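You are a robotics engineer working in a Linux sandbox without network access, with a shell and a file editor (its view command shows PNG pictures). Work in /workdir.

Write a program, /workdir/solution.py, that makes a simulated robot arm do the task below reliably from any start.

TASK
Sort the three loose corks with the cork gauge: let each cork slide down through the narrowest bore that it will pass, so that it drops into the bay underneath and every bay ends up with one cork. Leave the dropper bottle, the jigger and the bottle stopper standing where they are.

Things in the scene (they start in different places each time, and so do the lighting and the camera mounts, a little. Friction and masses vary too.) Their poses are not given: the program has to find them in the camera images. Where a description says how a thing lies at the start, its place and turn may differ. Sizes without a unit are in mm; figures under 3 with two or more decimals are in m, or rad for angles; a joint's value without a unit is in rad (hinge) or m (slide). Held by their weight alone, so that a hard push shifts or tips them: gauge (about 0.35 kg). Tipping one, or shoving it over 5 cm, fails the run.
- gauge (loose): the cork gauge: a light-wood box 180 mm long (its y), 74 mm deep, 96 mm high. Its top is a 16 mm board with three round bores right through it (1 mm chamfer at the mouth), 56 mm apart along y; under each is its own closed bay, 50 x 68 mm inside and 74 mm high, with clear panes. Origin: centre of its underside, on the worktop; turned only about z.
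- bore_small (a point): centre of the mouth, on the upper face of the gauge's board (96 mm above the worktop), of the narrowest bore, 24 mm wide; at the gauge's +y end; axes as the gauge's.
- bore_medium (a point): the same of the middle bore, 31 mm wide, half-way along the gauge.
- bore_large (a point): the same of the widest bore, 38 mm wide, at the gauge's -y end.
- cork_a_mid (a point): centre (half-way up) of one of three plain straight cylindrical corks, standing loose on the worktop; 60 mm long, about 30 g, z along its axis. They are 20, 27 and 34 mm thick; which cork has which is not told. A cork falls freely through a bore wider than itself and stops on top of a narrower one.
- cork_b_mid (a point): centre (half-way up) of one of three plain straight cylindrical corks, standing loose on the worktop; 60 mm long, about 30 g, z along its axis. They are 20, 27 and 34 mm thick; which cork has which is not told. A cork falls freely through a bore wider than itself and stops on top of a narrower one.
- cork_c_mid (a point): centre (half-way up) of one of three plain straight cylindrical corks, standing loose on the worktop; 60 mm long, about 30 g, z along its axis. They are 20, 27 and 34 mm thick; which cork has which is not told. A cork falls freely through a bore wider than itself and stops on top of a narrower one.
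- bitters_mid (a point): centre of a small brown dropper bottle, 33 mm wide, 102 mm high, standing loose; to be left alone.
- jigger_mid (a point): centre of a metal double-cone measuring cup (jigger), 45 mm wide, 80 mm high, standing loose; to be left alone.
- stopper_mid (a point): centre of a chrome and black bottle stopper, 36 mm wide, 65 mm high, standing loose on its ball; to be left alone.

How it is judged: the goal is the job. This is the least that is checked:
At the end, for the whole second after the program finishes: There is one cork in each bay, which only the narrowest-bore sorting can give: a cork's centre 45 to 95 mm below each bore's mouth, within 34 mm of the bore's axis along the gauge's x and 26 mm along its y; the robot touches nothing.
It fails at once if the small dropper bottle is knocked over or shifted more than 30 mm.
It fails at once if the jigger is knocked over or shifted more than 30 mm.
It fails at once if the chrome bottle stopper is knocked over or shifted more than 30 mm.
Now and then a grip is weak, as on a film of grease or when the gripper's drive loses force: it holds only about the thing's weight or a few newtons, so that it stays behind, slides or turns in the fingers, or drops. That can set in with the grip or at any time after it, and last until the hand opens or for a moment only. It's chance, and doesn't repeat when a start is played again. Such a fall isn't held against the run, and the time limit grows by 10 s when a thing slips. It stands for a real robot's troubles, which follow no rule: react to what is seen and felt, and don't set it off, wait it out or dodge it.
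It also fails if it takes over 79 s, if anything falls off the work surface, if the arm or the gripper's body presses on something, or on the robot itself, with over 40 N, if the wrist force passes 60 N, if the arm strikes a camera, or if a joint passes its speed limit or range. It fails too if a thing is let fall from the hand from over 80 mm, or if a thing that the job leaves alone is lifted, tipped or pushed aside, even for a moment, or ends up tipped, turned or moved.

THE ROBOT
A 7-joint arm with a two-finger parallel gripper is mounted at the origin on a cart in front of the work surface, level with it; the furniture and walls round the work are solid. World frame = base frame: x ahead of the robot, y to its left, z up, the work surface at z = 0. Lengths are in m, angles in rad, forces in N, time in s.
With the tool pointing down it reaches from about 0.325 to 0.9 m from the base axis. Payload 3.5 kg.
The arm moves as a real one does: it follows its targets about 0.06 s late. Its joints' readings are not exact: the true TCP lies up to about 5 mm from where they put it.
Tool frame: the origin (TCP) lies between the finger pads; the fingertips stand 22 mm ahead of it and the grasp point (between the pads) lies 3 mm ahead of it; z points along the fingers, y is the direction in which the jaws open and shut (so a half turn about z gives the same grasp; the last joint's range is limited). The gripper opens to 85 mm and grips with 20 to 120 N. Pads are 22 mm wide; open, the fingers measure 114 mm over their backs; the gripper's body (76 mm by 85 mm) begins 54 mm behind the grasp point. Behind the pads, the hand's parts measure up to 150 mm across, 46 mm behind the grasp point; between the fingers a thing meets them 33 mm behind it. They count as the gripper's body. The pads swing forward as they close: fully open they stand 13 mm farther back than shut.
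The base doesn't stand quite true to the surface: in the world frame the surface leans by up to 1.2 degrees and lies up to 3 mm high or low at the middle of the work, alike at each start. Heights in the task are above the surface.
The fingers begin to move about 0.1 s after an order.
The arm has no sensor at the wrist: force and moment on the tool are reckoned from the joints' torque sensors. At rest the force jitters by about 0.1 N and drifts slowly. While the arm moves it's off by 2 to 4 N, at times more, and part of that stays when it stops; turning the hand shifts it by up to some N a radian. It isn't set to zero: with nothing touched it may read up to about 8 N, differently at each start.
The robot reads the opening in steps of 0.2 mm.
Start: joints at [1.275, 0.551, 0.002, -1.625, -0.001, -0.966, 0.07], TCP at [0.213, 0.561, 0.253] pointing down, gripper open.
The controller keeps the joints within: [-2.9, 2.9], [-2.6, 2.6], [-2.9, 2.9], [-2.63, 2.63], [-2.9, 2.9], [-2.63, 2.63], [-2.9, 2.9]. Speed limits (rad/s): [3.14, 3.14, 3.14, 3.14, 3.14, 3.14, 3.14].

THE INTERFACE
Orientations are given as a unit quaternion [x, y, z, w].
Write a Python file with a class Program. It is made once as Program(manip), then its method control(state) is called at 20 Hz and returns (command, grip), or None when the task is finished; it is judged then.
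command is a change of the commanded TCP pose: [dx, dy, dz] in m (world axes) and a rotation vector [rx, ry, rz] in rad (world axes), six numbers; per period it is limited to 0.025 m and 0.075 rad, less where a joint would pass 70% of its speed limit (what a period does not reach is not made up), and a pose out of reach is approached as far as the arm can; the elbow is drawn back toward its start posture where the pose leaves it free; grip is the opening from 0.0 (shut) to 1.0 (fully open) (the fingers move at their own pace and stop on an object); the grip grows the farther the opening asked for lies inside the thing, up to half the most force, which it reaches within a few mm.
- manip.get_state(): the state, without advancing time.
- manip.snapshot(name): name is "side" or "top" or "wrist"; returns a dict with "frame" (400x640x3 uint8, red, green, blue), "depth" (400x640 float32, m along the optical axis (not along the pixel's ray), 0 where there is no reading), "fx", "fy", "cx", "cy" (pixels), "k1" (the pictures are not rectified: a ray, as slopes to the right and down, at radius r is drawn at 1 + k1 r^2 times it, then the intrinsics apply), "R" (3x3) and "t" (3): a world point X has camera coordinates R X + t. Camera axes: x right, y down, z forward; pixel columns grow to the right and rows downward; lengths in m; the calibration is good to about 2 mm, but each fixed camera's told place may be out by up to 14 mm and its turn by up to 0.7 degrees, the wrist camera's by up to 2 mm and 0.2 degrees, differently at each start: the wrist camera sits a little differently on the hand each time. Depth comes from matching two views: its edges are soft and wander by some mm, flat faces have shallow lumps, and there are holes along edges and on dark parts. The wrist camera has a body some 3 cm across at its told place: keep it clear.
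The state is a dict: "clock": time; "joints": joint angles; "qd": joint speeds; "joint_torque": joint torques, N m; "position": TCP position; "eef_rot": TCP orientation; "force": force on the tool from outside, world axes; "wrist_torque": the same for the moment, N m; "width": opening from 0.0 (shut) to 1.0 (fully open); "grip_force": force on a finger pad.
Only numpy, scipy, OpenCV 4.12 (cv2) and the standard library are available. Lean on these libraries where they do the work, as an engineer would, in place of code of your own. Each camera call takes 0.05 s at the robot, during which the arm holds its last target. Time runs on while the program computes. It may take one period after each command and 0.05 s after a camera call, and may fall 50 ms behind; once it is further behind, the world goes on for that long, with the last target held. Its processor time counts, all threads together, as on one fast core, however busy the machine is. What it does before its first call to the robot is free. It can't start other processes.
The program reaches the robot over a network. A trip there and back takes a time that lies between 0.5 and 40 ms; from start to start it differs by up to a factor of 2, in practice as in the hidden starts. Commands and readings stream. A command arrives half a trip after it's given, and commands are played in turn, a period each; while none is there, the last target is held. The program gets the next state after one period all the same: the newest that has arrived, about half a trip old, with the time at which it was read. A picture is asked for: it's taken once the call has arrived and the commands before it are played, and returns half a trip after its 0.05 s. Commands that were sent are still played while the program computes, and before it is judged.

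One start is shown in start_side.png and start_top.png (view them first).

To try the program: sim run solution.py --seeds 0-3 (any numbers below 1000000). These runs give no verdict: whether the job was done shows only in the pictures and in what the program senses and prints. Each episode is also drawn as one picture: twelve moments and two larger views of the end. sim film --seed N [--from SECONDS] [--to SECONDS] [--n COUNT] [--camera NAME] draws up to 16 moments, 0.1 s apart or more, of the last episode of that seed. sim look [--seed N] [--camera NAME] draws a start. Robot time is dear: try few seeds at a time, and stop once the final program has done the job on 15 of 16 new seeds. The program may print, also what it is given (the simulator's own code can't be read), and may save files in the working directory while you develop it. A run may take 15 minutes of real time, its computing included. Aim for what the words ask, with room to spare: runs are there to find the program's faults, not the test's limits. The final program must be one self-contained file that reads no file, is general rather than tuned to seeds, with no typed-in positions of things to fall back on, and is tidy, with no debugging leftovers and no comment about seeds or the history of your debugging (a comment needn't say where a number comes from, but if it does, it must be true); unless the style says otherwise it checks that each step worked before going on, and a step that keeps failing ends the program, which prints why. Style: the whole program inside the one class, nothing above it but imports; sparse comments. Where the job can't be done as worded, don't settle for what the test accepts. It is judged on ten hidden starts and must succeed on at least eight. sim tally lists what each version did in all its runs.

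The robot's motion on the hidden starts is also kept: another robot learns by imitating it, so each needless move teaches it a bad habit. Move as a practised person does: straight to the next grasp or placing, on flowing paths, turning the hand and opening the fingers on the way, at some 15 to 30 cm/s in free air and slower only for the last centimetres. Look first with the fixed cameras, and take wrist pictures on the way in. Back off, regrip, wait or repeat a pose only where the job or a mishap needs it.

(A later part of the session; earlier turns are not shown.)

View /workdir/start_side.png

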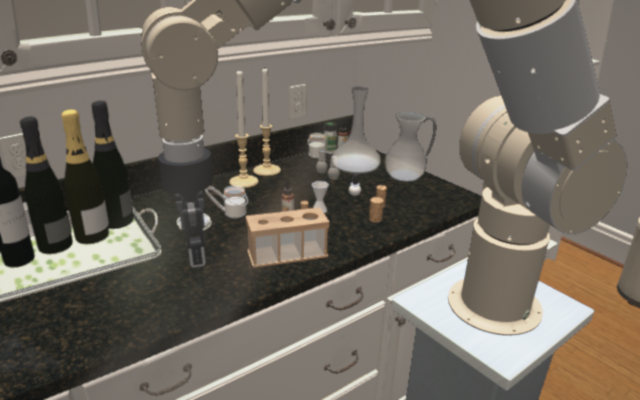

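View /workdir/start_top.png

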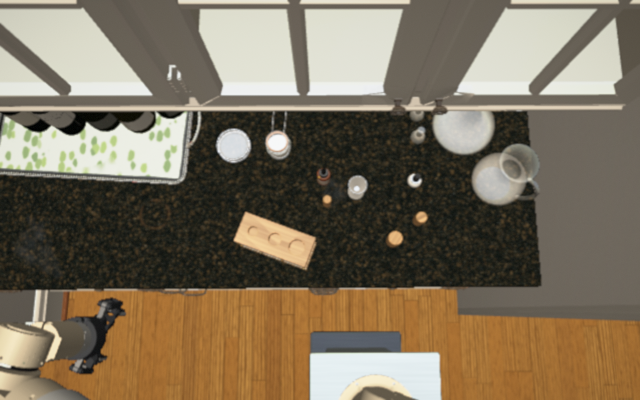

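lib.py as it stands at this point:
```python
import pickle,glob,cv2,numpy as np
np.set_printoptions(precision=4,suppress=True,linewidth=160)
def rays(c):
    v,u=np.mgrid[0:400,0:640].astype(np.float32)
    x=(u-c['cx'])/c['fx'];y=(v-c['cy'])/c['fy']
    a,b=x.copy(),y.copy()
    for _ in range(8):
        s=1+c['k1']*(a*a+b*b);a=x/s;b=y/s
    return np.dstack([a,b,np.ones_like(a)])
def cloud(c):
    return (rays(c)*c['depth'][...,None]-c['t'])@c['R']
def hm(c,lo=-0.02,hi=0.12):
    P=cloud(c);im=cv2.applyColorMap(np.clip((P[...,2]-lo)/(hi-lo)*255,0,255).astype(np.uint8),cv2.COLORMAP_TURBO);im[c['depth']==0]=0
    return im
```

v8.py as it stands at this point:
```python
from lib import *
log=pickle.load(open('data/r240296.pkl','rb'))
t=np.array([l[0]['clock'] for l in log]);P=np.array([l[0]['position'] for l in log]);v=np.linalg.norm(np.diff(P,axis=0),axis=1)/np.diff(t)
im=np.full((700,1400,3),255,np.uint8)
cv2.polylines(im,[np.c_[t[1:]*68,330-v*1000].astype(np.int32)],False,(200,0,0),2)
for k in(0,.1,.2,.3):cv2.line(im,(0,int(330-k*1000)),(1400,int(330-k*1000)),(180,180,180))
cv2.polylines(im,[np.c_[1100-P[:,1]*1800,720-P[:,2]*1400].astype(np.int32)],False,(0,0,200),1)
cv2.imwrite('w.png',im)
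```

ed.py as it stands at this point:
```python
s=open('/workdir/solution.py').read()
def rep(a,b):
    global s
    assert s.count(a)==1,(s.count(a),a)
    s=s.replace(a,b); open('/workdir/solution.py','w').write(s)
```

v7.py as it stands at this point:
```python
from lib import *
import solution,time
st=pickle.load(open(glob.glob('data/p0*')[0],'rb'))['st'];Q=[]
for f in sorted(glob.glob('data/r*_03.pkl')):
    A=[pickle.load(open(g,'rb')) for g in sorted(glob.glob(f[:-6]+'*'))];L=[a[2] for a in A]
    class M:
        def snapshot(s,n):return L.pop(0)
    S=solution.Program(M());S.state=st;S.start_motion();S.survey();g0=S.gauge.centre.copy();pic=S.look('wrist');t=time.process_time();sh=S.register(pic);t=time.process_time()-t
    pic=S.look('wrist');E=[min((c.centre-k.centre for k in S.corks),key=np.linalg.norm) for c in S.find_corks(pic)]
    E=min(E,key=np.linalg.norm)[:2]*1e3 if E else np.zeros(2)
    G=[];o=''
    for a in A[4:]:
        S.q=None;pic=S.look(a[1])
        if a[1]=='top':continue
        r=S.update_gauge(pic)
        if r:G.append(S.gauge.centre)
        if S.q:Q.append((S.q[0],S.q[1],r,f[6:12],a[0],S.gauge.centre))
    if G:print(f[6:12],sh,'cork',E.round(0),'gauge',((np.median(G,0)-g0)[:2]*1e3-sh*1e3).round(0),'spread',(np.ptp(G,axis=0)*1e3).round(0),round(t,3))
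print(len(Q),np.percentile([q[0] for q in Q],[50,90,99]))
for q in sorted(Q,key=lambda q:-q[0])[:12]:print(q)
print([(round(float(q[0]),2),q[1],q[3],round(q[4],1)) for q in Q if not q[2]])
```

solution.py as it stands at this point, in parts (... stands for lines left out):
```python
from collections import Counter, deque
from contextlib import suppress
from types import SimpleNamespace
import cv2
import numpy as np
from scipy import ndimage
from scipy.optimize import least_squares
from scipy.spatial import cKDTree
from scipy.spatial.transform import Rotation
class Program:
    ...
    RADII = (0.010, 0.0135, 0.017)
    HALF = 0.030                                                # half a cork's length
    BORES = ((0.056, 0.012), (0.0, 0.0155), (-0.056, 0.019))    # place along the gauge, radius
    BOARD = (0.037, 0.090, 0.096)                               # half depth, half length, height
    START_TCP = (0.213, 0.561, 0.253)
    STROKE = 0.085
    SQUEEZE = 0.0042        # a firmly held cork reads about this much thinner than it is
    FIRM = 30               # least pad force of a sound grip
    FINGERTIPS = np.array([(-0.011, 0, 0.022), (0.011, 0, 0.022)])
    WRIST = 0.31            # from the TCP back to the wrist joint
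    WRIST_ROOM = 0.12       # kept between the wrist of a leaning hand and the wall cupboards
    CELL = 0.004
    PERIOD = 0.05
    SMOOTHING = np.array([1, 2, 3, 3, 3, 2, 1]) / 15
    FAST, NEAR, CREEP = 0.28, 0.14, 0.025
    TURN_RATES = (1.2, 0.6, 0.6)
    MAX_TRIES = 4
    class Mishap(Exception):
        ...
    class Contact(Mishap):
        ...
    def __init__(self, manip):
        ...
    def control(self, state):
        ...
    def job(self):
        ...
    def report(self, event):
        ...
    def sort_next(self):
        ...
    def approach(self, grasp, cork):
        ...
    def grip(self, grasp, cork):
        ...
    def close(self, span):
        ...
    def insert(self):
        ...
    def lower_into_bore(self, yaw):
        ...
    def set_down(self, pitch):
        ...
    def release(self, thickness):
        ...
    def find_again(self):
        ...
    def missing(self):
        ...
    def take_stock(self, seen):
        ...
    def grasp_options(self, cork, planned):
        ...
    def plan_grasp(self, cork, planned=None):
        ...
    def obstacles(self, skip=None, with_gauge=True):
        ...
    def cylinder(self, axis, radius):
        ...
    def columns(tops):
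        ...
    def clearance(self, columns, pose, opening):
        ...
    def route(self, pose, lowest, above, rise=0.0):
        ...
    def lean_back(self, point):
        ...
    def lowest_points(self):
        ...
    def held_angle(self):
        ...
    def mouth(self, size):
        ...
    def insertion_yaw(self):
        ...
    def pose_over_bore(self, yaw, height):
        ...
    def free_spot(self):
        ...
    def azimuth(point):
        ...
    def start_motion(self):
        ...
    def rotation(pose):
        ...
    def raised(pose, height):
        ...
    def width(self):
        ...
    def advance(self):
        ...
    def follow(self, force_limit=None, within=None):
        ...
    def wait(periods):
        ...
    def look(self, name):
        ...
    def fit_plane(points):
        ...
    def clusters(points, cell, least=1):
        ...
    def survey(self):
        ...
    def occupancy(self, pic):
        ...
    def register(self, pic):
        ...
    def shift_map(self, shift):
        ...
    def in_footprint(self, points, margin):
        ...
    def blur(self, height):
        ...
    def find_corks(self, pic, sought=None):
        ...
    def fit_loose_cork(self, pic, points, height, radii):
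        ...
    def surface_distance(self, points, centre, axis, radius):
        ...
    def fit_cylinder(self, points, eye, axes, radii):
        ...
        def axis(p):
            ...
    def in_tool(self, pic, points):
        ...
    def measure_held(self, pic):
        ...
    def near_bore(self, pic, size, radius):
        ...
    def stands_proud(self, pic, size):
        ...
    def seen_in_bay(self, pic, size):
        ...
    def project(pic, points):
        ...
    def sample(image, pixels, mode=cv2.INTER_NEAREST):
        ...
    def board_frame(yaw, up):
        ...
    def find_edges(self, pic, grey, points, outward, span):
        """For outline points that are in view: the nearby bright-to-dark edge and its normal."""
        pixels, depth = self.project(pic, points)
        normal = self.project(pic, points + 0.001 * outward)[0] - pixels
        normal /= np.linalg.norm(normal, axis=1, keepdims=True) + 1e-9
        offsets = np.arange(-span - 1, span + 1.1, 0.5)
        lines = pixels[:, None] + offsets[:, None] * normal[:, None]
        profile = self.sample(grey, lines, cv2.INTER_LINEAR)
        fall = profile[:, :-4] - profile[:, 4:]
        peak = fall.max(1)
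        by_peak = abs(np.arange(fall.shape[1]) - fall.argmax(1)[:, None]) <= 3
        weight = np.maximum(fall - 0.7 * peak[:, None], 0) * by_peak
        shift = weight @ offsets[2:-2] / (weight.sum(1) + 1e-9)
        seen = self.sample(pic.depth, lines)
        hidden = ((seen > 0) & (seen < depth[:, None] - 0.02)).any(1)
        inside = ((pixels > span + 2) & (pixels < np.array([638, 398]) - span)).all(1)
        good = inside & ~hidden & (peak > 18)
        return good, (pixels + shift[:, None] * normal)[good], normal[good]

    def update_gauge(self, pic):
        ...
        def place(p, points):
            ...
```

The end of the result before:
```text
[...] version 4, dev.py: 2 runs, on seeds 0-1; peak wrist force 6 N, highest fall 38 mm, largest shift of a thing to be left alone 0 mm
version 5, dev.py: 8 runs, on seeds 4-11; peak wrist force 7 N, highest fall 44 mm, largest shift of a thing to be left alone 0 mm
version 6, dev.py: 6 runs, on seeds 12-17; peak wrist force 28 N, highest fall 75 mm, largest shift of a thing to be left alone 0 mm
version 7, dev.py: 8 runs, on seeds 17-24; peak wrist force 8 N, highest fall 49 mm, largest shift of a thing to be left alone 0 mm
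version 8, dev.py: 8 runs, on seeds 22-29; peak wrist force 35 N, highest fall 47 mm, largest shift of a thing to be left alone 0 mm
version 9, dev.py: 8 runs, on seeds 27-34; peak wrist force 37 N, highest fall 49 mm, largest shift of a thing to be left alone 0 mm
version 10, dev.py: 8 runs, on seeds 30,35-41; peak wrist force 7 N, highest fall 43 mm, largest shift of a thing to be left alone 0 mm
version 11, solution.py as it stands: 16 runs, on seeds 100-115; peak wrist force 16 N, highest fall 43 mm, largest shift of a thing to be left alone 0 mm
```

```bash
cd /workdir && sed -n 322,640p solution.py
```

```bash
cd /workdir && cat solution.py tail.py > dev.py && sim run dev.py --seeds 105,115 2>&1 | tail -90
```

```text
    def plan_grasp(self, cork, planned=None):
        """The cheapest grasp with room round it; a planned turn of the hand is kept while it has room."""
        options = list(self.grasp_options(cork, planned))
        on_gauge = cork.support > self.gauge.centre[2] - 0.02
        tops = self.obstacles(skip=cork, with_gauge=not on_gauge)
        reach = 0.4 if any(option[2] for option in options) else 0.13
        columns = self.columns(tops[np.linalg.norm(tops[:, :2] - cork.centre[:2], axis=1) < reach])
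        azimuth = self.azimuth(cork.centre)
        best = None
        for axis, yaw, pitch, span, direct, cost in options:
            turn = (yaw - azimuth + np.pi) % (2 * np.pi) - np.pi
            pose = np.array([0, 0, 0, azimuth + turn, pitch, 0])
            if direct and not pitch:
                pose[4:] = -self.lean_back(cork.centre) * np.array([np.cos(yaw), np.sin(yaw)])
            tool = self.rotation(pose).as_matrix()
            pose[:3] = cork.centre - (0.020 * axis if direct else 0) - 0.010 * tool[:, 2]
            pose[2] = max(pose[2], cork.support + 0.003 - (self.FINGERTIPS @ tool[2]).min())
            cost += 0.4 * abs(pose[3] - self.goal[3]) + np.linalg.norm(pose[:2] - self.goal[:2]) - 20 * on_gauge
            cost += 2 * max(abs(turn) - 1.6, 0) + 100 * (abs(turn) > (2.1 if pitch else 2.5))
            if pitch:
                # Leaning to the right swings the elbow a long way out, towards the side wall.
                wrist = pose[:3] - self.WRIST * tool[:, 2]
                cost += 100 * (self.azimuth(wrist) < min(-0.15, azimuth - 0.15))
                cost += 100 * (wrist[0] > self.overhead_edge - self.WRIST_ROOM)
            if best and cost > best.cost:
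                continue
            for opening in (span + 0.018, span + 0.010):
                clearance = self.clearance(columns, pose, opening)
                if clearance > 0.004:
                    break
            cost += 120 * max(0.02 - clearance, 0) + 50 * (clearance < 0.001)
            if best is None or cost < best.cost:
                best = SimpleNamespace(pose=pose, axis=axis, span=span, opening=opening, direct=direct,
                                       clearance=clearance, cost=cost)
        if planned and best.clearance < 0.001:
            return self.plan_grasp(cork)
        return best

    def obstacles(self, skip=None, with_gauge=True):
        """Points on the upper sides of everything that stands on the worktop."""
        a, b, _ = self.BOARD
        x, y = np.meshgrid(np.linspace(-a, a, 9), np.linspace(-b, b, 21))
        parts = [self.clutter]
        if with_gauge:
            parts.append(self.gauge.centre + np.c_[x.ravel(), y.ravel()] @ self.gauge.frame[:, :2].T)
        for cork in self.corks:
            if cork is not skip:
                parts.append(cork.centre + self.cylinder(cork.axis, self.RADII[cork.size]))
        return np.vstack(parts)

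    def cylinder(self, axis, radius):
        across = np.linalg.svd(axis[None])[2][1:]
        turn = np.linspace(0, 2 * np.pi, 10, endpoint=False)
        ring = radius * np.c_[np.cos(turn), np.sin(turn)] @ across
        return np.vstack([ring + k * self.HALF * axis for k in np.linspace(-1, 1, 5)])

    @staticmethod
    def columns(tops):
        points = np.vstack([tops - (0, 0, drop) for drop in np.arange(0, 0.1, 0.02)])
        return points[points[:, 2] > 0]

    def clearance(self, columns, pose, opening):
        tool = self.rotation(pose).as_matrix()
        local = (columns - pose[:3]) @ tool
        # Pads, fingers, knuckles, body, camera, wrist: middle and half size in x, half size in y, front.
        boxes = ((0, 0.012, opening / 2 + 0.015, 0.022),
                 (0, 0.019, opening / 2 + 0.024, -0.014),
                 (0, 0.020, 0.062 + 0.15 * opening, -0.032),
                 (0, 0.038, 0.043, -0.050),
                 (0.07, 0.018, 0.022, -0.100),
                 (0, 0.090, 0.090, -0.250))
        wrist = pose[:3] - self.WRIST * tool[:, 2] - self.top_shift
        gaps = [self.overhead.query([wrist, wrist + (0, 0, 0.08)])[0].min() - 0.05]
        for middle, half_x, half_y, front in boxes if len(local) else ():
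            out = np.array([abs(local[:, 0] - middle) - half_x, abs(local[:, 1]) - half_y, local[:, 2] - front])
            gaps.append((np.linalg.norm(np.maximum(out, 0), axis=0) + np.minimum(out.max(0), 0)).min())
        return min(gaps)

    def route(self, pose, lowest, above, rise=0.0):
        """Sets a path that arches over everything on the way and ends straight above the pose."""
        start = self.goal
        share = np.linspace(0, 1, 21)
        line = start + share[:, None] * (pose - start)
        leaning = abs(line[[0, -1], 4]) > 0.2
        if leaning.any() and abs(pose[3] - start[3]) > 0.8:
            # Turning a leaning hand far would throw the elbow about, so it is turned while upright.
            upright = (0.3 if leaning[0] else 0.01, 0.7 if leaning[1] else 0.99)
            line[:, 3] = np.interp(share, upright, (start[3], pose[3]))
            line[:, 4] = np.interp(share, (0, *upright, 1), (start[4], 0, 0, pose[4]))

        hang = -min(self.rotation(sample).apply(lowest)[:, 2].min() for sample in line[::5])
        slope = 1.0 if leaning.any() else 1.8
        margin = 0.03 if self.held else 0.022       # a held cork may slide down unnoticed
        tops = self.obstacles()
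        gap = np.hypot(line[:, :1] - tops[:, 0], line[:, 1:2] - tops[:, 1])
        least = (tops[:, 2] - slope * np.maximum(gap - 0.042, 0)).max(1) + margin + hang
        least[0] = max(least[0], start[2] + rise)
        least[-1] = max(least[-1], pose[2] + above)
        hull = [0]
        while (k := hull[-1]) < len(line) - 1:
            hull.append(k + 1 + np.argmax((least[k + 1:] - least[k]) / (share[k + 1:] - share[k])))
        line[:, 2] = np.interp(share, share[hull], least[hull])
        speeds = np.minimum(0.16 + 2.5 * np.linalg.norm(line[:, :3] - line[-1, :3], axis=1), self.FAST)
        speeds[0] = 0.2
        self.path = list(zip(line, speeds))

    def lean_back(self, point):
        """The slight lean that keeps the wrist housing off the wall cupboards at a far point."""
        room = np.interp(self.azimuth(point), (-0.2, 0.3), (0.11, 0.085))
        return np.clip((point[0] + room - self.overhead_edge) / self.WRIST, 0, 0.07)

    def lowest_points(self):
        held = self.held
        return np.vstack([self.FINGERTIPS, held.centre + self.cylinder(held.axis, self.RADII[held.size])])

    def held_angle(self):
        return np.arctan2(self.held.axis[0], self.held.axis[2])

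    def mouth(self, size):
        return self.gauge.centre + self.BORES[size][0] * self.gauge.frame[:, 1]

    def insertion_yaw(self):
        """Keeps the hand's turn, except that a leaning hand has its wrist to the left, clear of the cupboards."""
        azimuth = self.azimuth(self.mouth(self.held.size))
        turn = self.goal[3] - azimuth
        if abs(self.held_angle()) < 0.2:
            return azimuth + np.clip(turn, -2.0, 2.0)
        return azimuth + np.copysign(np.pi / 2, self.held_angle())

    def pose_over_bore(self, yaw, height):
        """The pose that has the held cork on the bore's axis, its tip this high above the mouth."""
        mouth = self.mouth(self.held.size)
        up = self.gauge.frame[:, 2] - (self.lean_back(mouth) if abs(self.held_angle()) < 0.2 else 0, 0, 0)
        tool = self.rotation([0, 0, 0, yaw, self.held_angle(), 0])
        tool = Rotation.from_rotvec(np.cross(tool.apply(self.held.axis), -up)) * tool
        angles = (tool * Rotation.from_euler("x", np.pi)).as_euler("ZYX")
        angles[0] += 2 * np.pi * round((yaw - angles[0]) / (2 * np.pi))
        return np.r_[mouth + (height + self.HALF) * up - tool.apply(self.held.centre), angles]

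    def free_spot(self):
        """A roomy spot nearby where a cork lying across the arm's reach can be taken by one end."""
        x, y = np.mgrid[self.front_edge + 0.09:self.overhead_edge - self.WRIST_ROOM:0.025, -0.1:0.5:0.025]
        spots = np.c_[x.ravel(), y.ravel()][np.hypot(x, y).ravel() > 0.43]
        room = cKDTree(self.obstacles()[:, :2]).query(spots)[0]
        spots = spots[np.argsort(0.1 * np.linalg.norm(spots - self.goal[:2], axis=1) - np.minimum(room, 0.13))]
        for spot in spots[:12]:
            ground = self.plane @ np.r_[spot, 1]
            grasp = self.plan_grasp(SimpleNamespace(
                centre=np.r_[spot, ground + self.RADII[self.held.size]], size=self.held.size, support=ground,
                axis=np.array([-spot[1], spot[0], 0]) / np.hypot(*spot)))
            if grasp.direct and grasp.clearance > 0.015:
                return spot
        return spots[0]

    @staticmethod
    def azimuth(point):
        return np.arctan2(point[1], point[0])

    # ---- motion

    def start_motion(self):
        ahead = Rotation.from_quat(self.state["eef_rot"]).apply([1, 0, 0])
        self.home = np.r_[self.START_TCP, self.azimuth(ahead), 0, 0]
        self.goal = self.home.copy()
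        self.trail = deque([self.goal] * len(self.SMOOTHING), len(self.SMOOTHING))
        self.sent = self.goal.copy()
        self.resting = 0

    @staticmethod
    def rotation(pose):
        return Rotation.from_euler("ZYX", [pose[3], pose[4], pose[5] + np.pi])

    @staticmethod
    def raised(pose, height):
        return pose + (0, 0, height, 0, 0, 0)

    def width(self):
        return self.state["width"] * self.STROKE

    def advance(self):
        """Moves the goal along the path for one period and returns the smoothed step."""
        left = self.PERIOD
        while self.path and left > 0:
            pose, speed = self.path[0]
            step = pose - self.goal
            duration = max(np.linalg.norm(step[:3]) / speed, np.linalg.norm(step[3:] / self.TURN_RATES))
            if duration <= left:
                self.path.pop(0)
            self.goal = pose.copy() if duration <= left else self.goal + step * left / duration
            left -= duration
        self.trail.append(self.goal)
        target = self.SMOOTHING @ np.array(self.trail)
        self.resting = self.resting + 1 if np.allclose(target, self.sent, rtol=0, atol=1e-6) else 0
        origin, facing, gain = self.sent[:3], self.rotation(self.sent), 1.0
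        if self.resting > 2:
            # At rest, make up whatever the controller has cut from earlier steps.
            origin, facing, gain = self.state["position"], Rotation.from_quat(self.state["eef_rot"]), 0.2
        self.sent = target
        return gain * np.r_[target[:3] - origin, (self.rotation(target) * facing.inv()).as_rotvec()]

    def follow(self, force_limit=None, within=None):
        """Runs until the path is used up or, given a tolerance, until the hand is at its end."""
        forces = deque([self.state["force"][2]], 8)
        late = 0
        while self.path or (within and np.linalg.norm(self.state["position"] - self.goal[:3]) > within):
            yield
            if self.held and self.width() < self.held.width - 0.004:
                self.path, self.held = [], None
                raise self.Mishap("the cork slipped out of the fingers")
            if force_limit and self.state["force"][2] - np.median(forces) > force_limit:
                self.path, self.goal = [], self.sent.copy()
                self.goal[2] = self.state["position"][2] + 0.003
                self.trail.extend([self.goal] * len(self.trail))
                raise self.Contact("the hand met something on the way down")
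            forces.append(self.state["force"][2])
            late = 0 if self.path else late + 1
            if late > 40:
                raise self.Mishap("the arm does not reach its pose")

    @staticmethod
    def wait(periods):
        for _ in range(periods):
            yield

    # ---- seeing

    def look(self, name):
        pic = SimpleNamespace(**self.manip.snapshot(name), name=name)
        step = 2 if name == "wrist" else 1
        if name not in self.rays:
            v, u = np.mgrid[0:400:step, 0:640:step].astype(np.float32)
            matrix = np.array([[pic.fx, 0, pic.cx], [0, pic.fy, pic.cy], [0, 0, 1]])
            slopes = cv2.undistortPoints(np.dstack([u, v]).reshape(-1, 1, 2), matrix, np.array([pic.k1, 0, 0, 0]))
            self.rays[name] = np.dstack([slopes.reshape(*u.shape, 2), np.ones_like(u)])
        depth = pic.depth[::step, ::step]
        valid = depth > 0
        if name == "top":
            # Drop the readings smeared between the wall cupboards and the worktop.
            window = np.ones((5, 5), np.uint8)
            valid &= cv2.dilate(depth, window) - cv2.erode(np.where(valid, depth, 9), window) < 0.15
        pic.eye = -pic.R.T @ pic.t
        pic.points = (self.rays[name] * depth[..., None])[valid] @ pic.R + pic.eye
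        hsv = cv2.cvtColor(pic.frame[::step, ::step], cv2.COLOR_RGB2HSV)
        pic.woody = cv2.inRange(hsv, (6, 75, 70), (28, 230, 255))[valid] > 0
        pic.chroma = cv2.subtract(pic.frame[::step, ::step, 0], pic.frame[::step, ::step, 2])[valid]
        pic.overexposed = (hsv[..., 2][valid] > 238) & (name == "wrist")
        pic.plane = self.fit_plane(pic.points[::13])
        pic.height = pic.points[:, 2] - pic.points[:, :2] @ pic.plane[:2] - pic.plane[2]
        if name == "top" and self.registered:
            pic.points = np.c_[pic.points[:, :2] + self.top_shift[:2], pic.height]
            pic.points[:, 2] += pic.points[:, :2] @ self.plane[:2] + self.plane[2]
        return pic

    @staticmethod
    def fit_plane(points):
        points = points[(abs(points[:, 2]) < 0.04) & (points[:, 0] > 0.25)]
        if len(points) < 50:
            return np.zeros(3)
        design = np.c_[points[:, :2], np.ones(len(points))]
        plane = np.array([0, 0, np.median(points[:, 2])])
        for band in (0.015, 0.008, 0.004, 0.003):
            near = abs(design @ plane - points[:, 2]) < band
            plane = np.linalg.lstsq(design[near], points[near, 2], rcond=None)[0]
        return plane

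    @staticmethod
    def clusters(points, cell, least=1):
        """Index arrays of the groups of points that hang together."""
        if len(points) == 0:
            return []
        cells = tuple(((points - points.min(0)) / cell).astype(int).T)
        counts = np.zeros(np.max(cells, 1) + 1, int)
        np.add.at(counts, cells, 1)
        labels = ndimage.label(counts >= least, np.ones((3,) * counts.ndim))[0][cells]
        return [np.flatnonzero(labels == k) for k in np.flatnonzero(np.bincount(labels) >= 20) if k]

    def survey(self):
        """Maps the worktop from the top camera and notes where the wrist camera sits on the hand."""
        wrist = self.look("wrist")
        tool = Rotation.from_quat(self.state["eef_rot"]).as_matrix()
        self.mount = (wrist.R @ tool, (wrist.eye - self.state["position"]) @ tool)
        pic = self.look("top")
        self.plane = np.zeros(3)
        pic.points[:, 2] = pic.height
        x, y, height = pic.points.T
        self.front_edge = np.percentile(x[(abs(height) < 0.005) & (x > 0.25)], 0.5)
        work = (x > self.front_edge) & (np.hypot(x, y) < 0.9)
        overhead = pic.points[work & (height > 0.4) & (height < 0.7) & (x > self.front_edge + 0.15)][::5]
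        self.overhead = cKDTree(np.vstack([overhead, (1, 0, 1)]))
        self.overhead_edge = np.percentile(self.overhead.data[:, 0], 15)

        a, b, h = self.BOARD
        self.gauge = None
        level = pic.points[work & (abs(height - h) < 0.01)]
        for group in self.clusters(level[:, :2], 0.005):
            centre, sides, angle = cv2.minAreaRect(level[group, :2].astype(np.float32))
            if abs(max(sides) - 2 * b) < 0.02 and abs(min(sides) - 2 * a) < 0.02:
                frame = self.board_frame(np.radians(angle + (90 if sides[0] > sides[1] else 0)), np.array([0, 0, 1]))
                along = (level[group, :2] - centre) @ frame[:2, 1]
                wood = [(abs(along - place) < 0.02).sum() for place, _ in self.BORES]
                frame[:, :2] *= 1 if wood[0] > wood[2] else -1
                self.gauge = SimpleNamespace(centre=np.r_[centre, h], frame=frame, surveyed=True)
        if self.gauge is None:
            return False

        self.clutter = np.zeros((0, 3))
        self.corks = [cork for cork in self.find_corks(pic) if cork.axis[2] == -1][:3]
        if len(self.corks) != 3:
            return False
        for size, cork in enumerate(sorted(self.corks, key=lambda cork: cork.radius)):
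            cork.size, cork.surveyed = size, True
        standing = pic.points[work & (height > 0.018) & (height < 0.3)]
        self.top_view = self.occupancy(pic)
        other = ~self.in_footprint(standing, self.blur(standing[:, 2]))
        skirt = 0.008 + 0.3 * np.maximum(2 * self.HALF - standing[:, 2], 0)
        for cork in self.corks:
            other &= np.linalg.norm(standing[:, :2] - cork.centre[:2], axis=1) > self.RADII[cork.size] + skirt
        standing = standing[other]
        standing = standing[np.argsort(-standing[:, 2])]
```

```text
seed 105: ran (22.42 s)
  peaks (forces smoothed over 0.04 s; joint_speed as a share of its limit): {'wrist_N': 16.14, 'joint_speed': 0.22}
  printed:
    id 460694
      [1.57] gauge True [-1.   0.4  0.1]
      [1.57] shift [-0.008 -0.016]
      [2.44] grasp [ 0.468  0.097  0.06   0.946 -0.    -0.   ] clear 0.021 size 1 direct True span 0.027
      [3.71] weak 12.0 24.7
      [4.81] held True [-1.4  0.1 30.6] 0.6
      [4.81] gauge True [-0.1  1.  -0.3]
      [6.17] lowered True dF [1.6 2.6 3.5]
      [6.17] not weak 10.2 25.1
      [6.62] proud False inbay 244
      [7.89] grasp [ 0.516  0.041  0.06   0.946 -0.    -0.   ] clear 0.03 size 0 direct True span 0.02
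      [10.66] held True [-1.5 -0.1 30.4] 0.2
      [10.66] gauge True [ 0.7  5.3 -0.2]
    11.6 s: the cork met the rim, aiming again
      [11.57] lowered False dF [1.3 1.4 1.7]
      [11.93] held True [-1.5 -0.1 30.3] 0.2
      [11.93] gauge True [-1.1 -5.8 -0.1]
      [13.34] lowered True dF [2.1 3.  1.4]
      [13.84] proud False inbay 1
      [15.96] corks wrist [ 0.4612 -0.1307  0.0271] [(array([ 0.4672, -0.1331,  0.029 ]), array([ 0.,  0., -1.]), 2)]
      [15.96] grasp [ 0.467 -0.133  0.059  0.946 -0.    -0.   ] clear 0.092 size 2 direct True span 0.034
      [18.82] held True [-1.1  0.1 30.5] 0.2
      [18.82] gauge True [0.3 0.1 0.5]
      [20.19] lowered True dF [2.5 3.2 2.3]
      [20.69] proud False inbay 666
    All three corks went down their bores.
seed 115: ran (22.52 s)
  peaks (forces smoothed over 0.04 s; joint_speed as a share of its limit): {'wrist_N': 13.63, 'joint_speed': 0.22}
  printed:
    id 447420
      [1.48] gauge True [-3.  6. -0.]
      [1.48] shift [0.012 0.   ]
      [2.29] grasp [ 0.412  0.116  0.059  1.208 -0.    -0.   ] clear 0.048 size 0 direct True span 0.02
      [4.90] held True [-1.4 -1.4 30.8] 0.5
      [4.90] gauge True [-0.1  6.4 -0.8]
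    5.8 s: the cork met the rim, aiming again
      [5.81] lowered False dF [1.3 2.4 1.6]
      [6.16] held True [-1.6 -1.5 30.8] 0.3
      [6.16] gauge True [ 0.  -6.8 -0.2]
      [7.58] lowered True dF [2.3 1.8 2.4]
      [8.07] proud False inbay 1
      [9.69] grasp [ 0.479  0.023  0.058  1.208 -0.    -0.   ] clear 0.026 size 1 direct True span 0.027
      [12.30] held True [-1.2 -1.4 30.6] 0.5
      [12.30] gauge True [ 0.5 -0.3  0.5]
      [13.67] lowered True dF [3.  2.2 2.6]
      [14.17] proud False inbay 264
      [16.08] grasp [ 0.446 -0.113  0.057  1.208 -0.    -0.   ] clear 0.066 size 2 direct True span 0.034
      [18.94] held True [-1.4 -1.4 30.8] 0.6
      [18.94] gauge True [ 0.3 -0.3  0.3]
      [20.30] lowered True dF [3.2 2.6 2.1]
      [20.80] proud False inbay 571
    All three corks went down their bores.
seed 105 drawn, picture: /workdir/pics/film_80_105.png
seed 115 drawn, picture: /workdir/pics/film_80_115.png
2 run
```

```bash
cd /workdir && cat > v8.py <<'E'
from lib import *
import solution,sys
st=pickle.load(open(glob.glob('data/p0*')[0],'rb'))['st']
ims=[]
for a in sys.argv[1:]:
    i,ks=a.split(':');ks=[int(k) for k in ks.split(',')]
    A=[pickle.load(open(g,'rb')) for g in sorted(glob.glob('data/r%s_*'%i))];L=[a[2] for a in A]
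    class M:
        def snapshot(s,n):return L.pop(0)
    class P(solution.Program):
        def find_edges(s,pic,grey,points,outward,span):
            r=super().find_edges(pic,grey,points,outward,span); s.E.append((s.project(pic,points)[0],r)); return r
    S=P(M());S.E=[];S.state=st;S.start_motion();S.survey();S.register(S.look('wrist'));S.look('wrist')
    for k in range(4,len(A)):
        pic=S.look(A[k][1]);S.E=[]
        if k not in ks: continue
        o=S.gauge.centre.copy();y0=S.azimuth(S.gauge.frame[:,0]);r=S.update_gauge(pic);print(i,k,A[k][0],r,(S.gauge.centre-o)*1e3,np.degrees(y0),np.degrees(S.azimuth(S.gauge.frame[:,0])))
        im=cv2.resize(pic.frame[...,::-1],None,fx=1.5,fy=1.5)
        for p in S.E[0][0]: cv2.circle(im,tuple(int(v) for v in p*1.5),1,(255,0,0),-1)
        for p in S.E[0][1][1]: cv2.circle(im,tuple(int(v) for v in p*1.5),2,(0,0,255),-1)
        for p in S.E[-1][1][1]: cv2.circle(im,tuple(int(v) for v in p*1.5),1,(0,255,0),-1)
        ims.append(im)
while len(ims)%2:ims.append(ims[0]*0)
cv2.imwrite('w.png',np.vstack([np.hstack(ims[i:i+2]) for i in range(0,len(ims),2)]))
E
python3 v8.py 460694:4,7,8 447420:4,5
```

View /workdir/w.png

```text
460694 4 4.8083 True [-0.0827  1.0397 -0.3059] -9.330149022551634 -9.605484022381907
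460694 7 10.6583 True [ 0.6904  5.3392 -0.2078] -9.605484022381907 -9.62165909993952
460694 8 11.925 True [-1.0511 -5.8306 -0.125 ] -9.62165909993952 -9.579844348786947
447420 4 4.9 True [-0.0731  6.4261 -0.8243] 1.9639477049441003 1.9815477135996467
447420 5 6.1583 True [ 0.0086 -6.7927 -0.2431] 1.9815477135996467 1.9013406788267815
```

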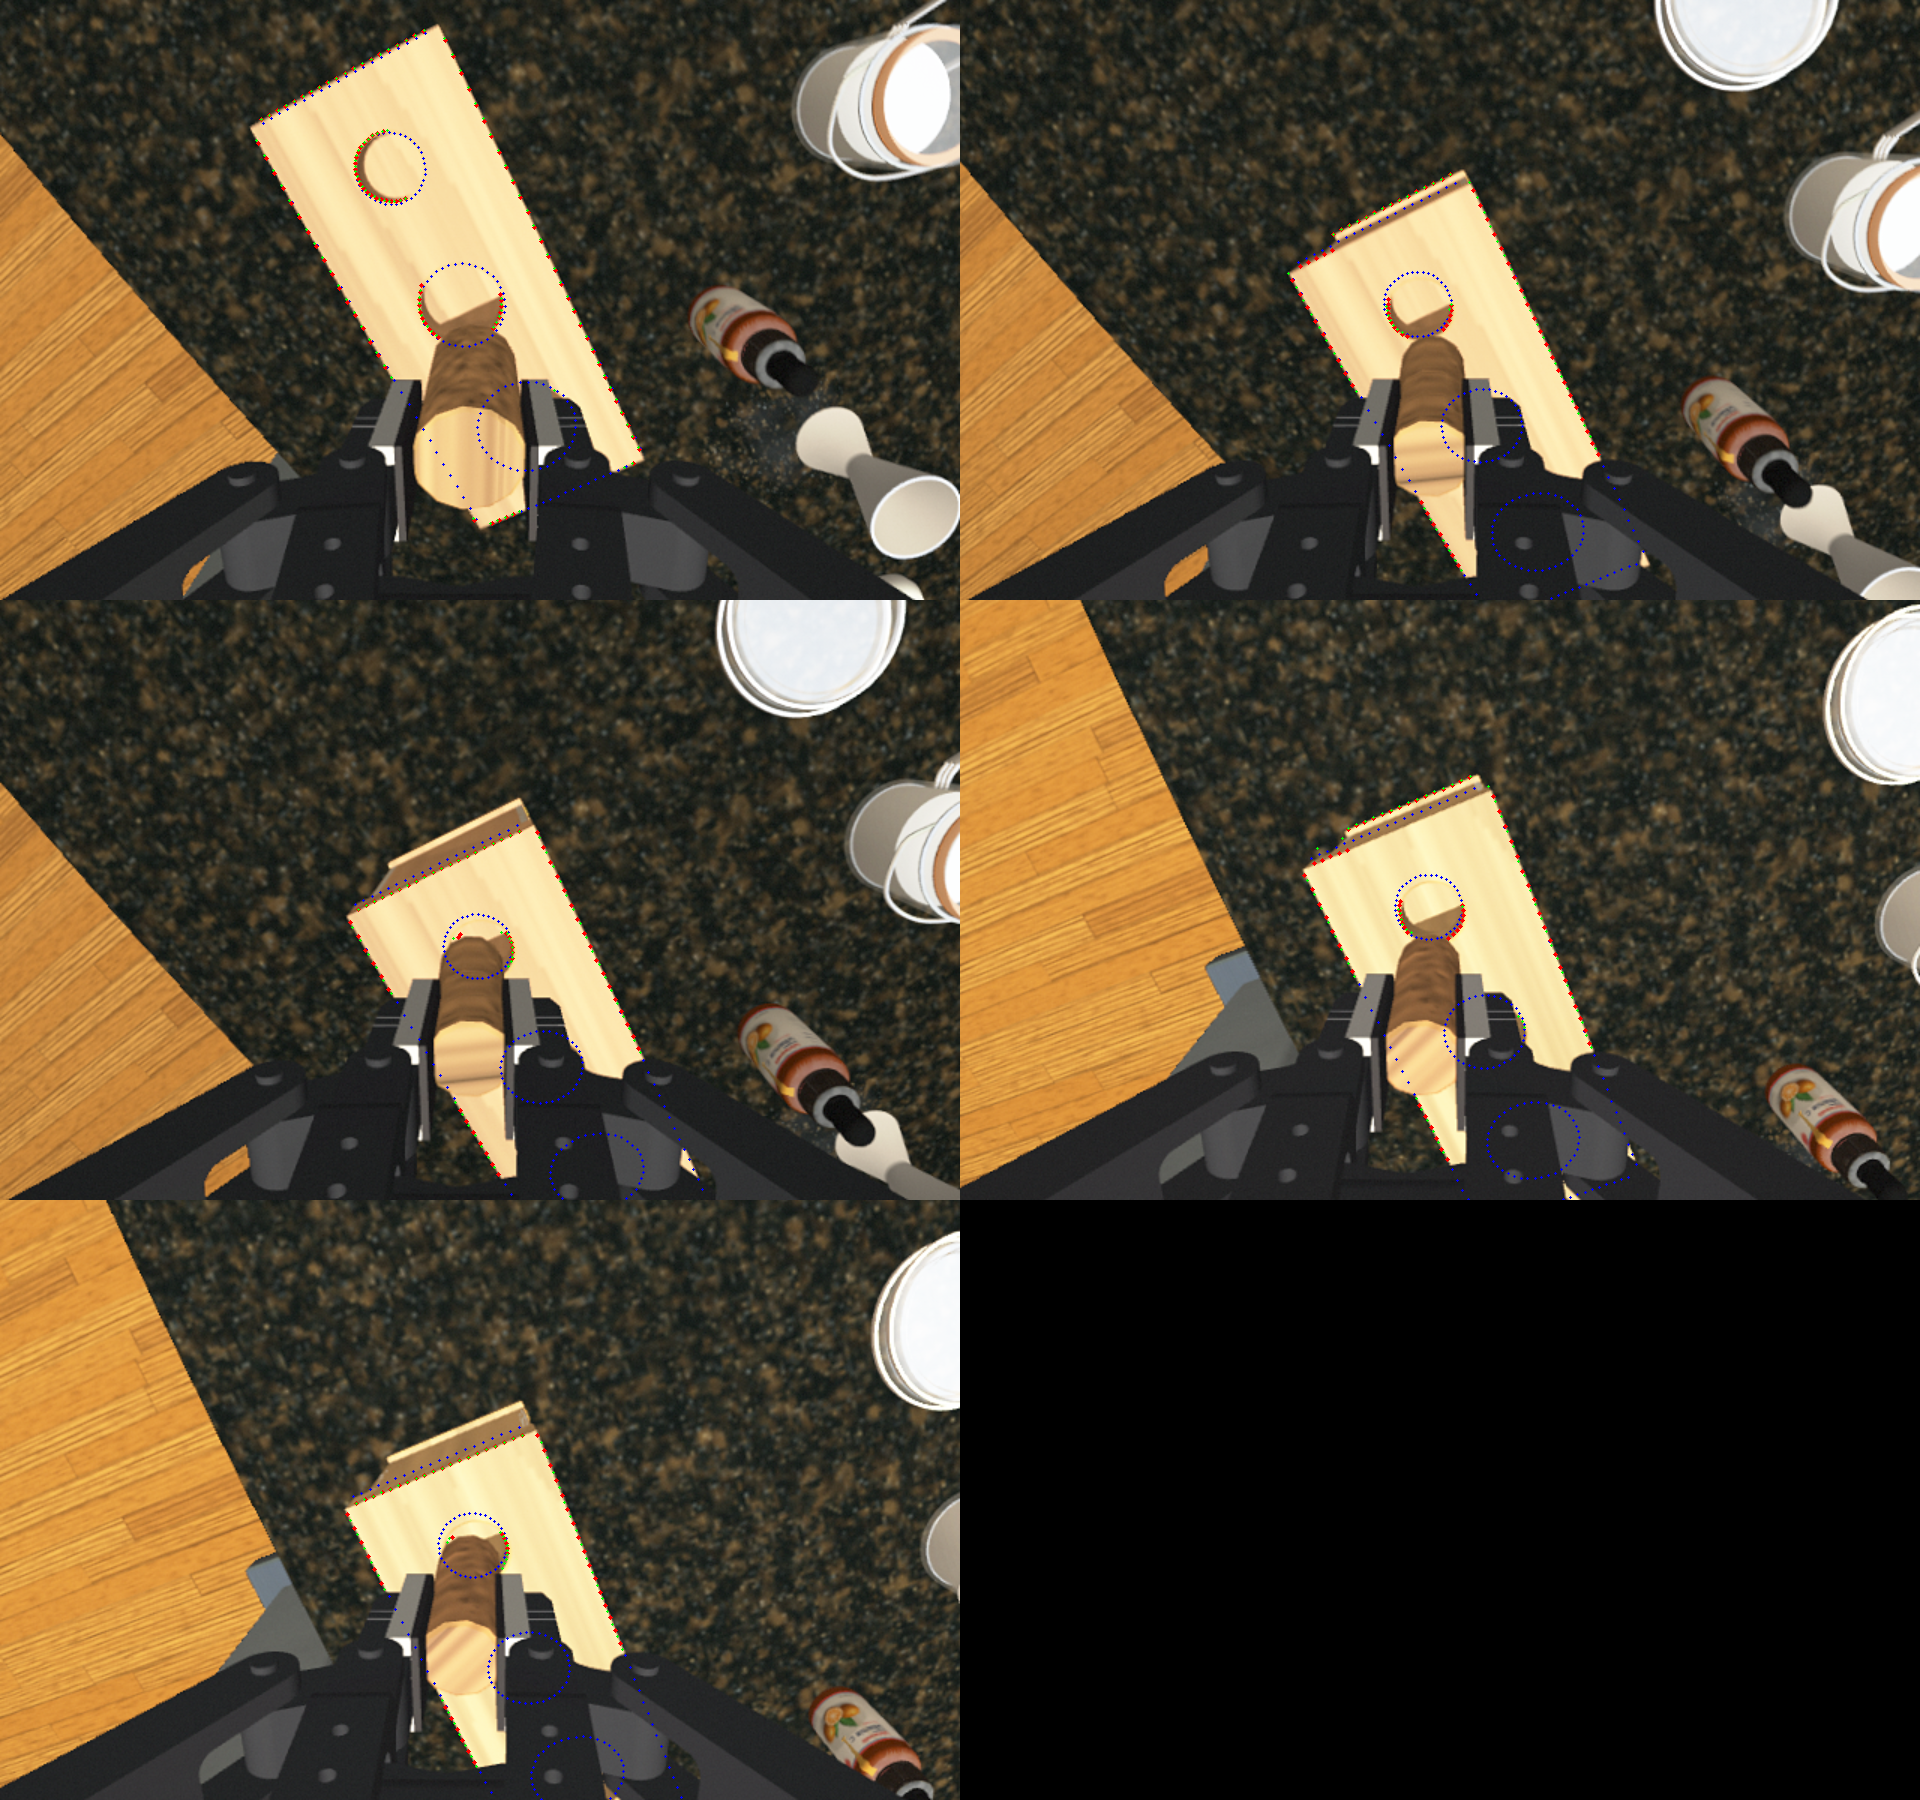

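```bash
cd /workdir && cp solution.py old11.py && python3 - <<'E'
from ed import rep
rep('''        peak = fall.max(1)
        by_peak = abs(np.arange(fall.shape[1]) - fall.argmax(1)[:, None]) <= 3
        weight = np.maximum(fall - 0.7 * peak[:, None], 0) * by_peak
''','''        # The first clear edge counts, not the strongest: the gauge's bright base may show beyond it.
        first = (fall > np.maximum(0.3 * fall.max(1, keepdims=True), 16)).argmax(1)
        fall *= abs(np.arange(fall.shape[1]) - first[:, None] - 3) <= 3
        peak = fall.max(1)
        weight = np.maximum(fall - 0.7 * peak[:, None], 0)
''')
E
cat > v9.py <<'E'
from lib import *
import solution,old11
st=pickle.load(open(glob.glob('data/p0*')[0],'rb'))['st']
D=[];SP=[]
for f in sorted(glob.glob('data/r*_03.pkl')):
    A=[pickle.load(open(g,'rb')) for g in sorted(glob.glob(f[:-6]+'*'))];R=[]
    for mod in (old11,solution):
        L=[a[2] for a in A]
        class M:
            def snapshot(s,n):return L.pop(0)
        S=mod.Program(M());S.state=st;S.start_motion();S.survey();S.register(S.look('wrist'));S.look('wrist');G=[]
        for a in A[4:]:
            pic=S.look(a[1]);r=a[1]!='top' and S.update_gauge(pic)
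            G.append(S.gauge.centre[:2]*1e3 if r else [np.nan]*2)
        R.append(np.array(G))
    if not len(R[0]):continue
    for k in range(len(R[0])):
        D.append((np.linalg.norm(R[0][k]-R[1][k]),f[6:12],k+4,np.linalg.norm(R[0][k]-np.nanmedian(R[0],0)),np.linalg.norm(R[1][k]-np.nanmedian(R[1],0))))
d=np.array([[x[0],x[3],x[4]] for x in D]);print(len(d),'failed',np.isnan(d).sum(0));print(np.nanpercentile(d,[50,90,97,99,100],axis=0))
for x in sorted([x for x in D if x[0]==x[0]],key=lambda x:-x[0])[:15]:print(x)
print();
for x in sorted([x for x in D if x[4]==x[4]],key=lambda x:-x[4])[:10]:print(x)
E
python3 v9.py 2>&1 | grep -v Warn | sed 's/np.float64//g'
```

```text
520 failed [143 143 141]
[[0.0057 0.4897 0.4655]
 [0.162  2.4131 2.3426]
 [0.5915 3.7296 3.6472]
 [1.185  5.8774 4.9834]
 [6.7247 7.1032 6.4828]]
((6.724710526634458), '447420', 4, (7.103205636008382), (0.4427472314717629))
((5.176542164863331), '460694', 7, (5.825581047240491), (0.6637815419153273))
((1.9231311335638164), '266953', 14, (1.9759995239889416), (4.0577202690182155))
((1.331391442792382), '913156', 6, (1.3942948729606144), (0.17363671586957008))
((1.1387720821294267), '102997', 7, (2.1304909743047022), (1.9905473527345097))
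((0.9780668218705852), '739456', 7, (2.0733497322293832), (1.2257535096703185))
((0.8741834749496892), '266953', 7, (1.9295151151250847), (1.6196005177432282))
((0.821556779247258), '913156', 14, (0.6333384980325428), (1.0457645016898027))
((0.7385653181311002), '406289', 8, (1.0208035476626318), (0.5226587367986023))
((0.6919123657227014), '102997', 10, (1.277482449304757), (1.5373931490857529))
((0.6793332644213478), '215321', 10, (1.36331795410045), (0.6959685295643396))
((0.6349158335557007), '746473', 4, (1.5684991839601212), (0.9872243914658525))
((0.4797205136711657), '746473', 7, (1.3408888283746447), (0.9129599956489458))
((0.4570290898266172), '502318', 12, (2.6518055070104234), (2.2721704652861874))
((0.37976364002838714), '746164', 9, (2.060039721557591), (1.945508817803848))

((0.002303982050473547), '429957', 4, (6.447702449176281), (6.482789907157128))
((0.0017156965365468801), '429957', 7, (6.128587231487378), (6.1630635529488895))
((0.00092976514837372), '429957', 5, (6.041605331049217), (6.0780712054956725))
((0.007489413067760425), '429957', 13, (5.78728937939245), (5.728437793598247))
((0.0031902821994434926), '288154', 12, (4.77319697298276), (4.773304745005305))
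((0.16306528903247802), '128329', 7, (4.215513202117092), (4.269450647987386))
((0.00048300588302925714), '288154', 5, (4.197711683285398), (4.1948318069655945))
((1.9231311335638164), '266953', 14, (1.9759995239889416), (4.0577202690182155))
((0.0002582324837764716), '288154', 4, (3.8357216309981204), (3.8326716700169))
((0.3260374469173824), '913156', 12, (3.8439012488772515), (3.753021517675125))
```

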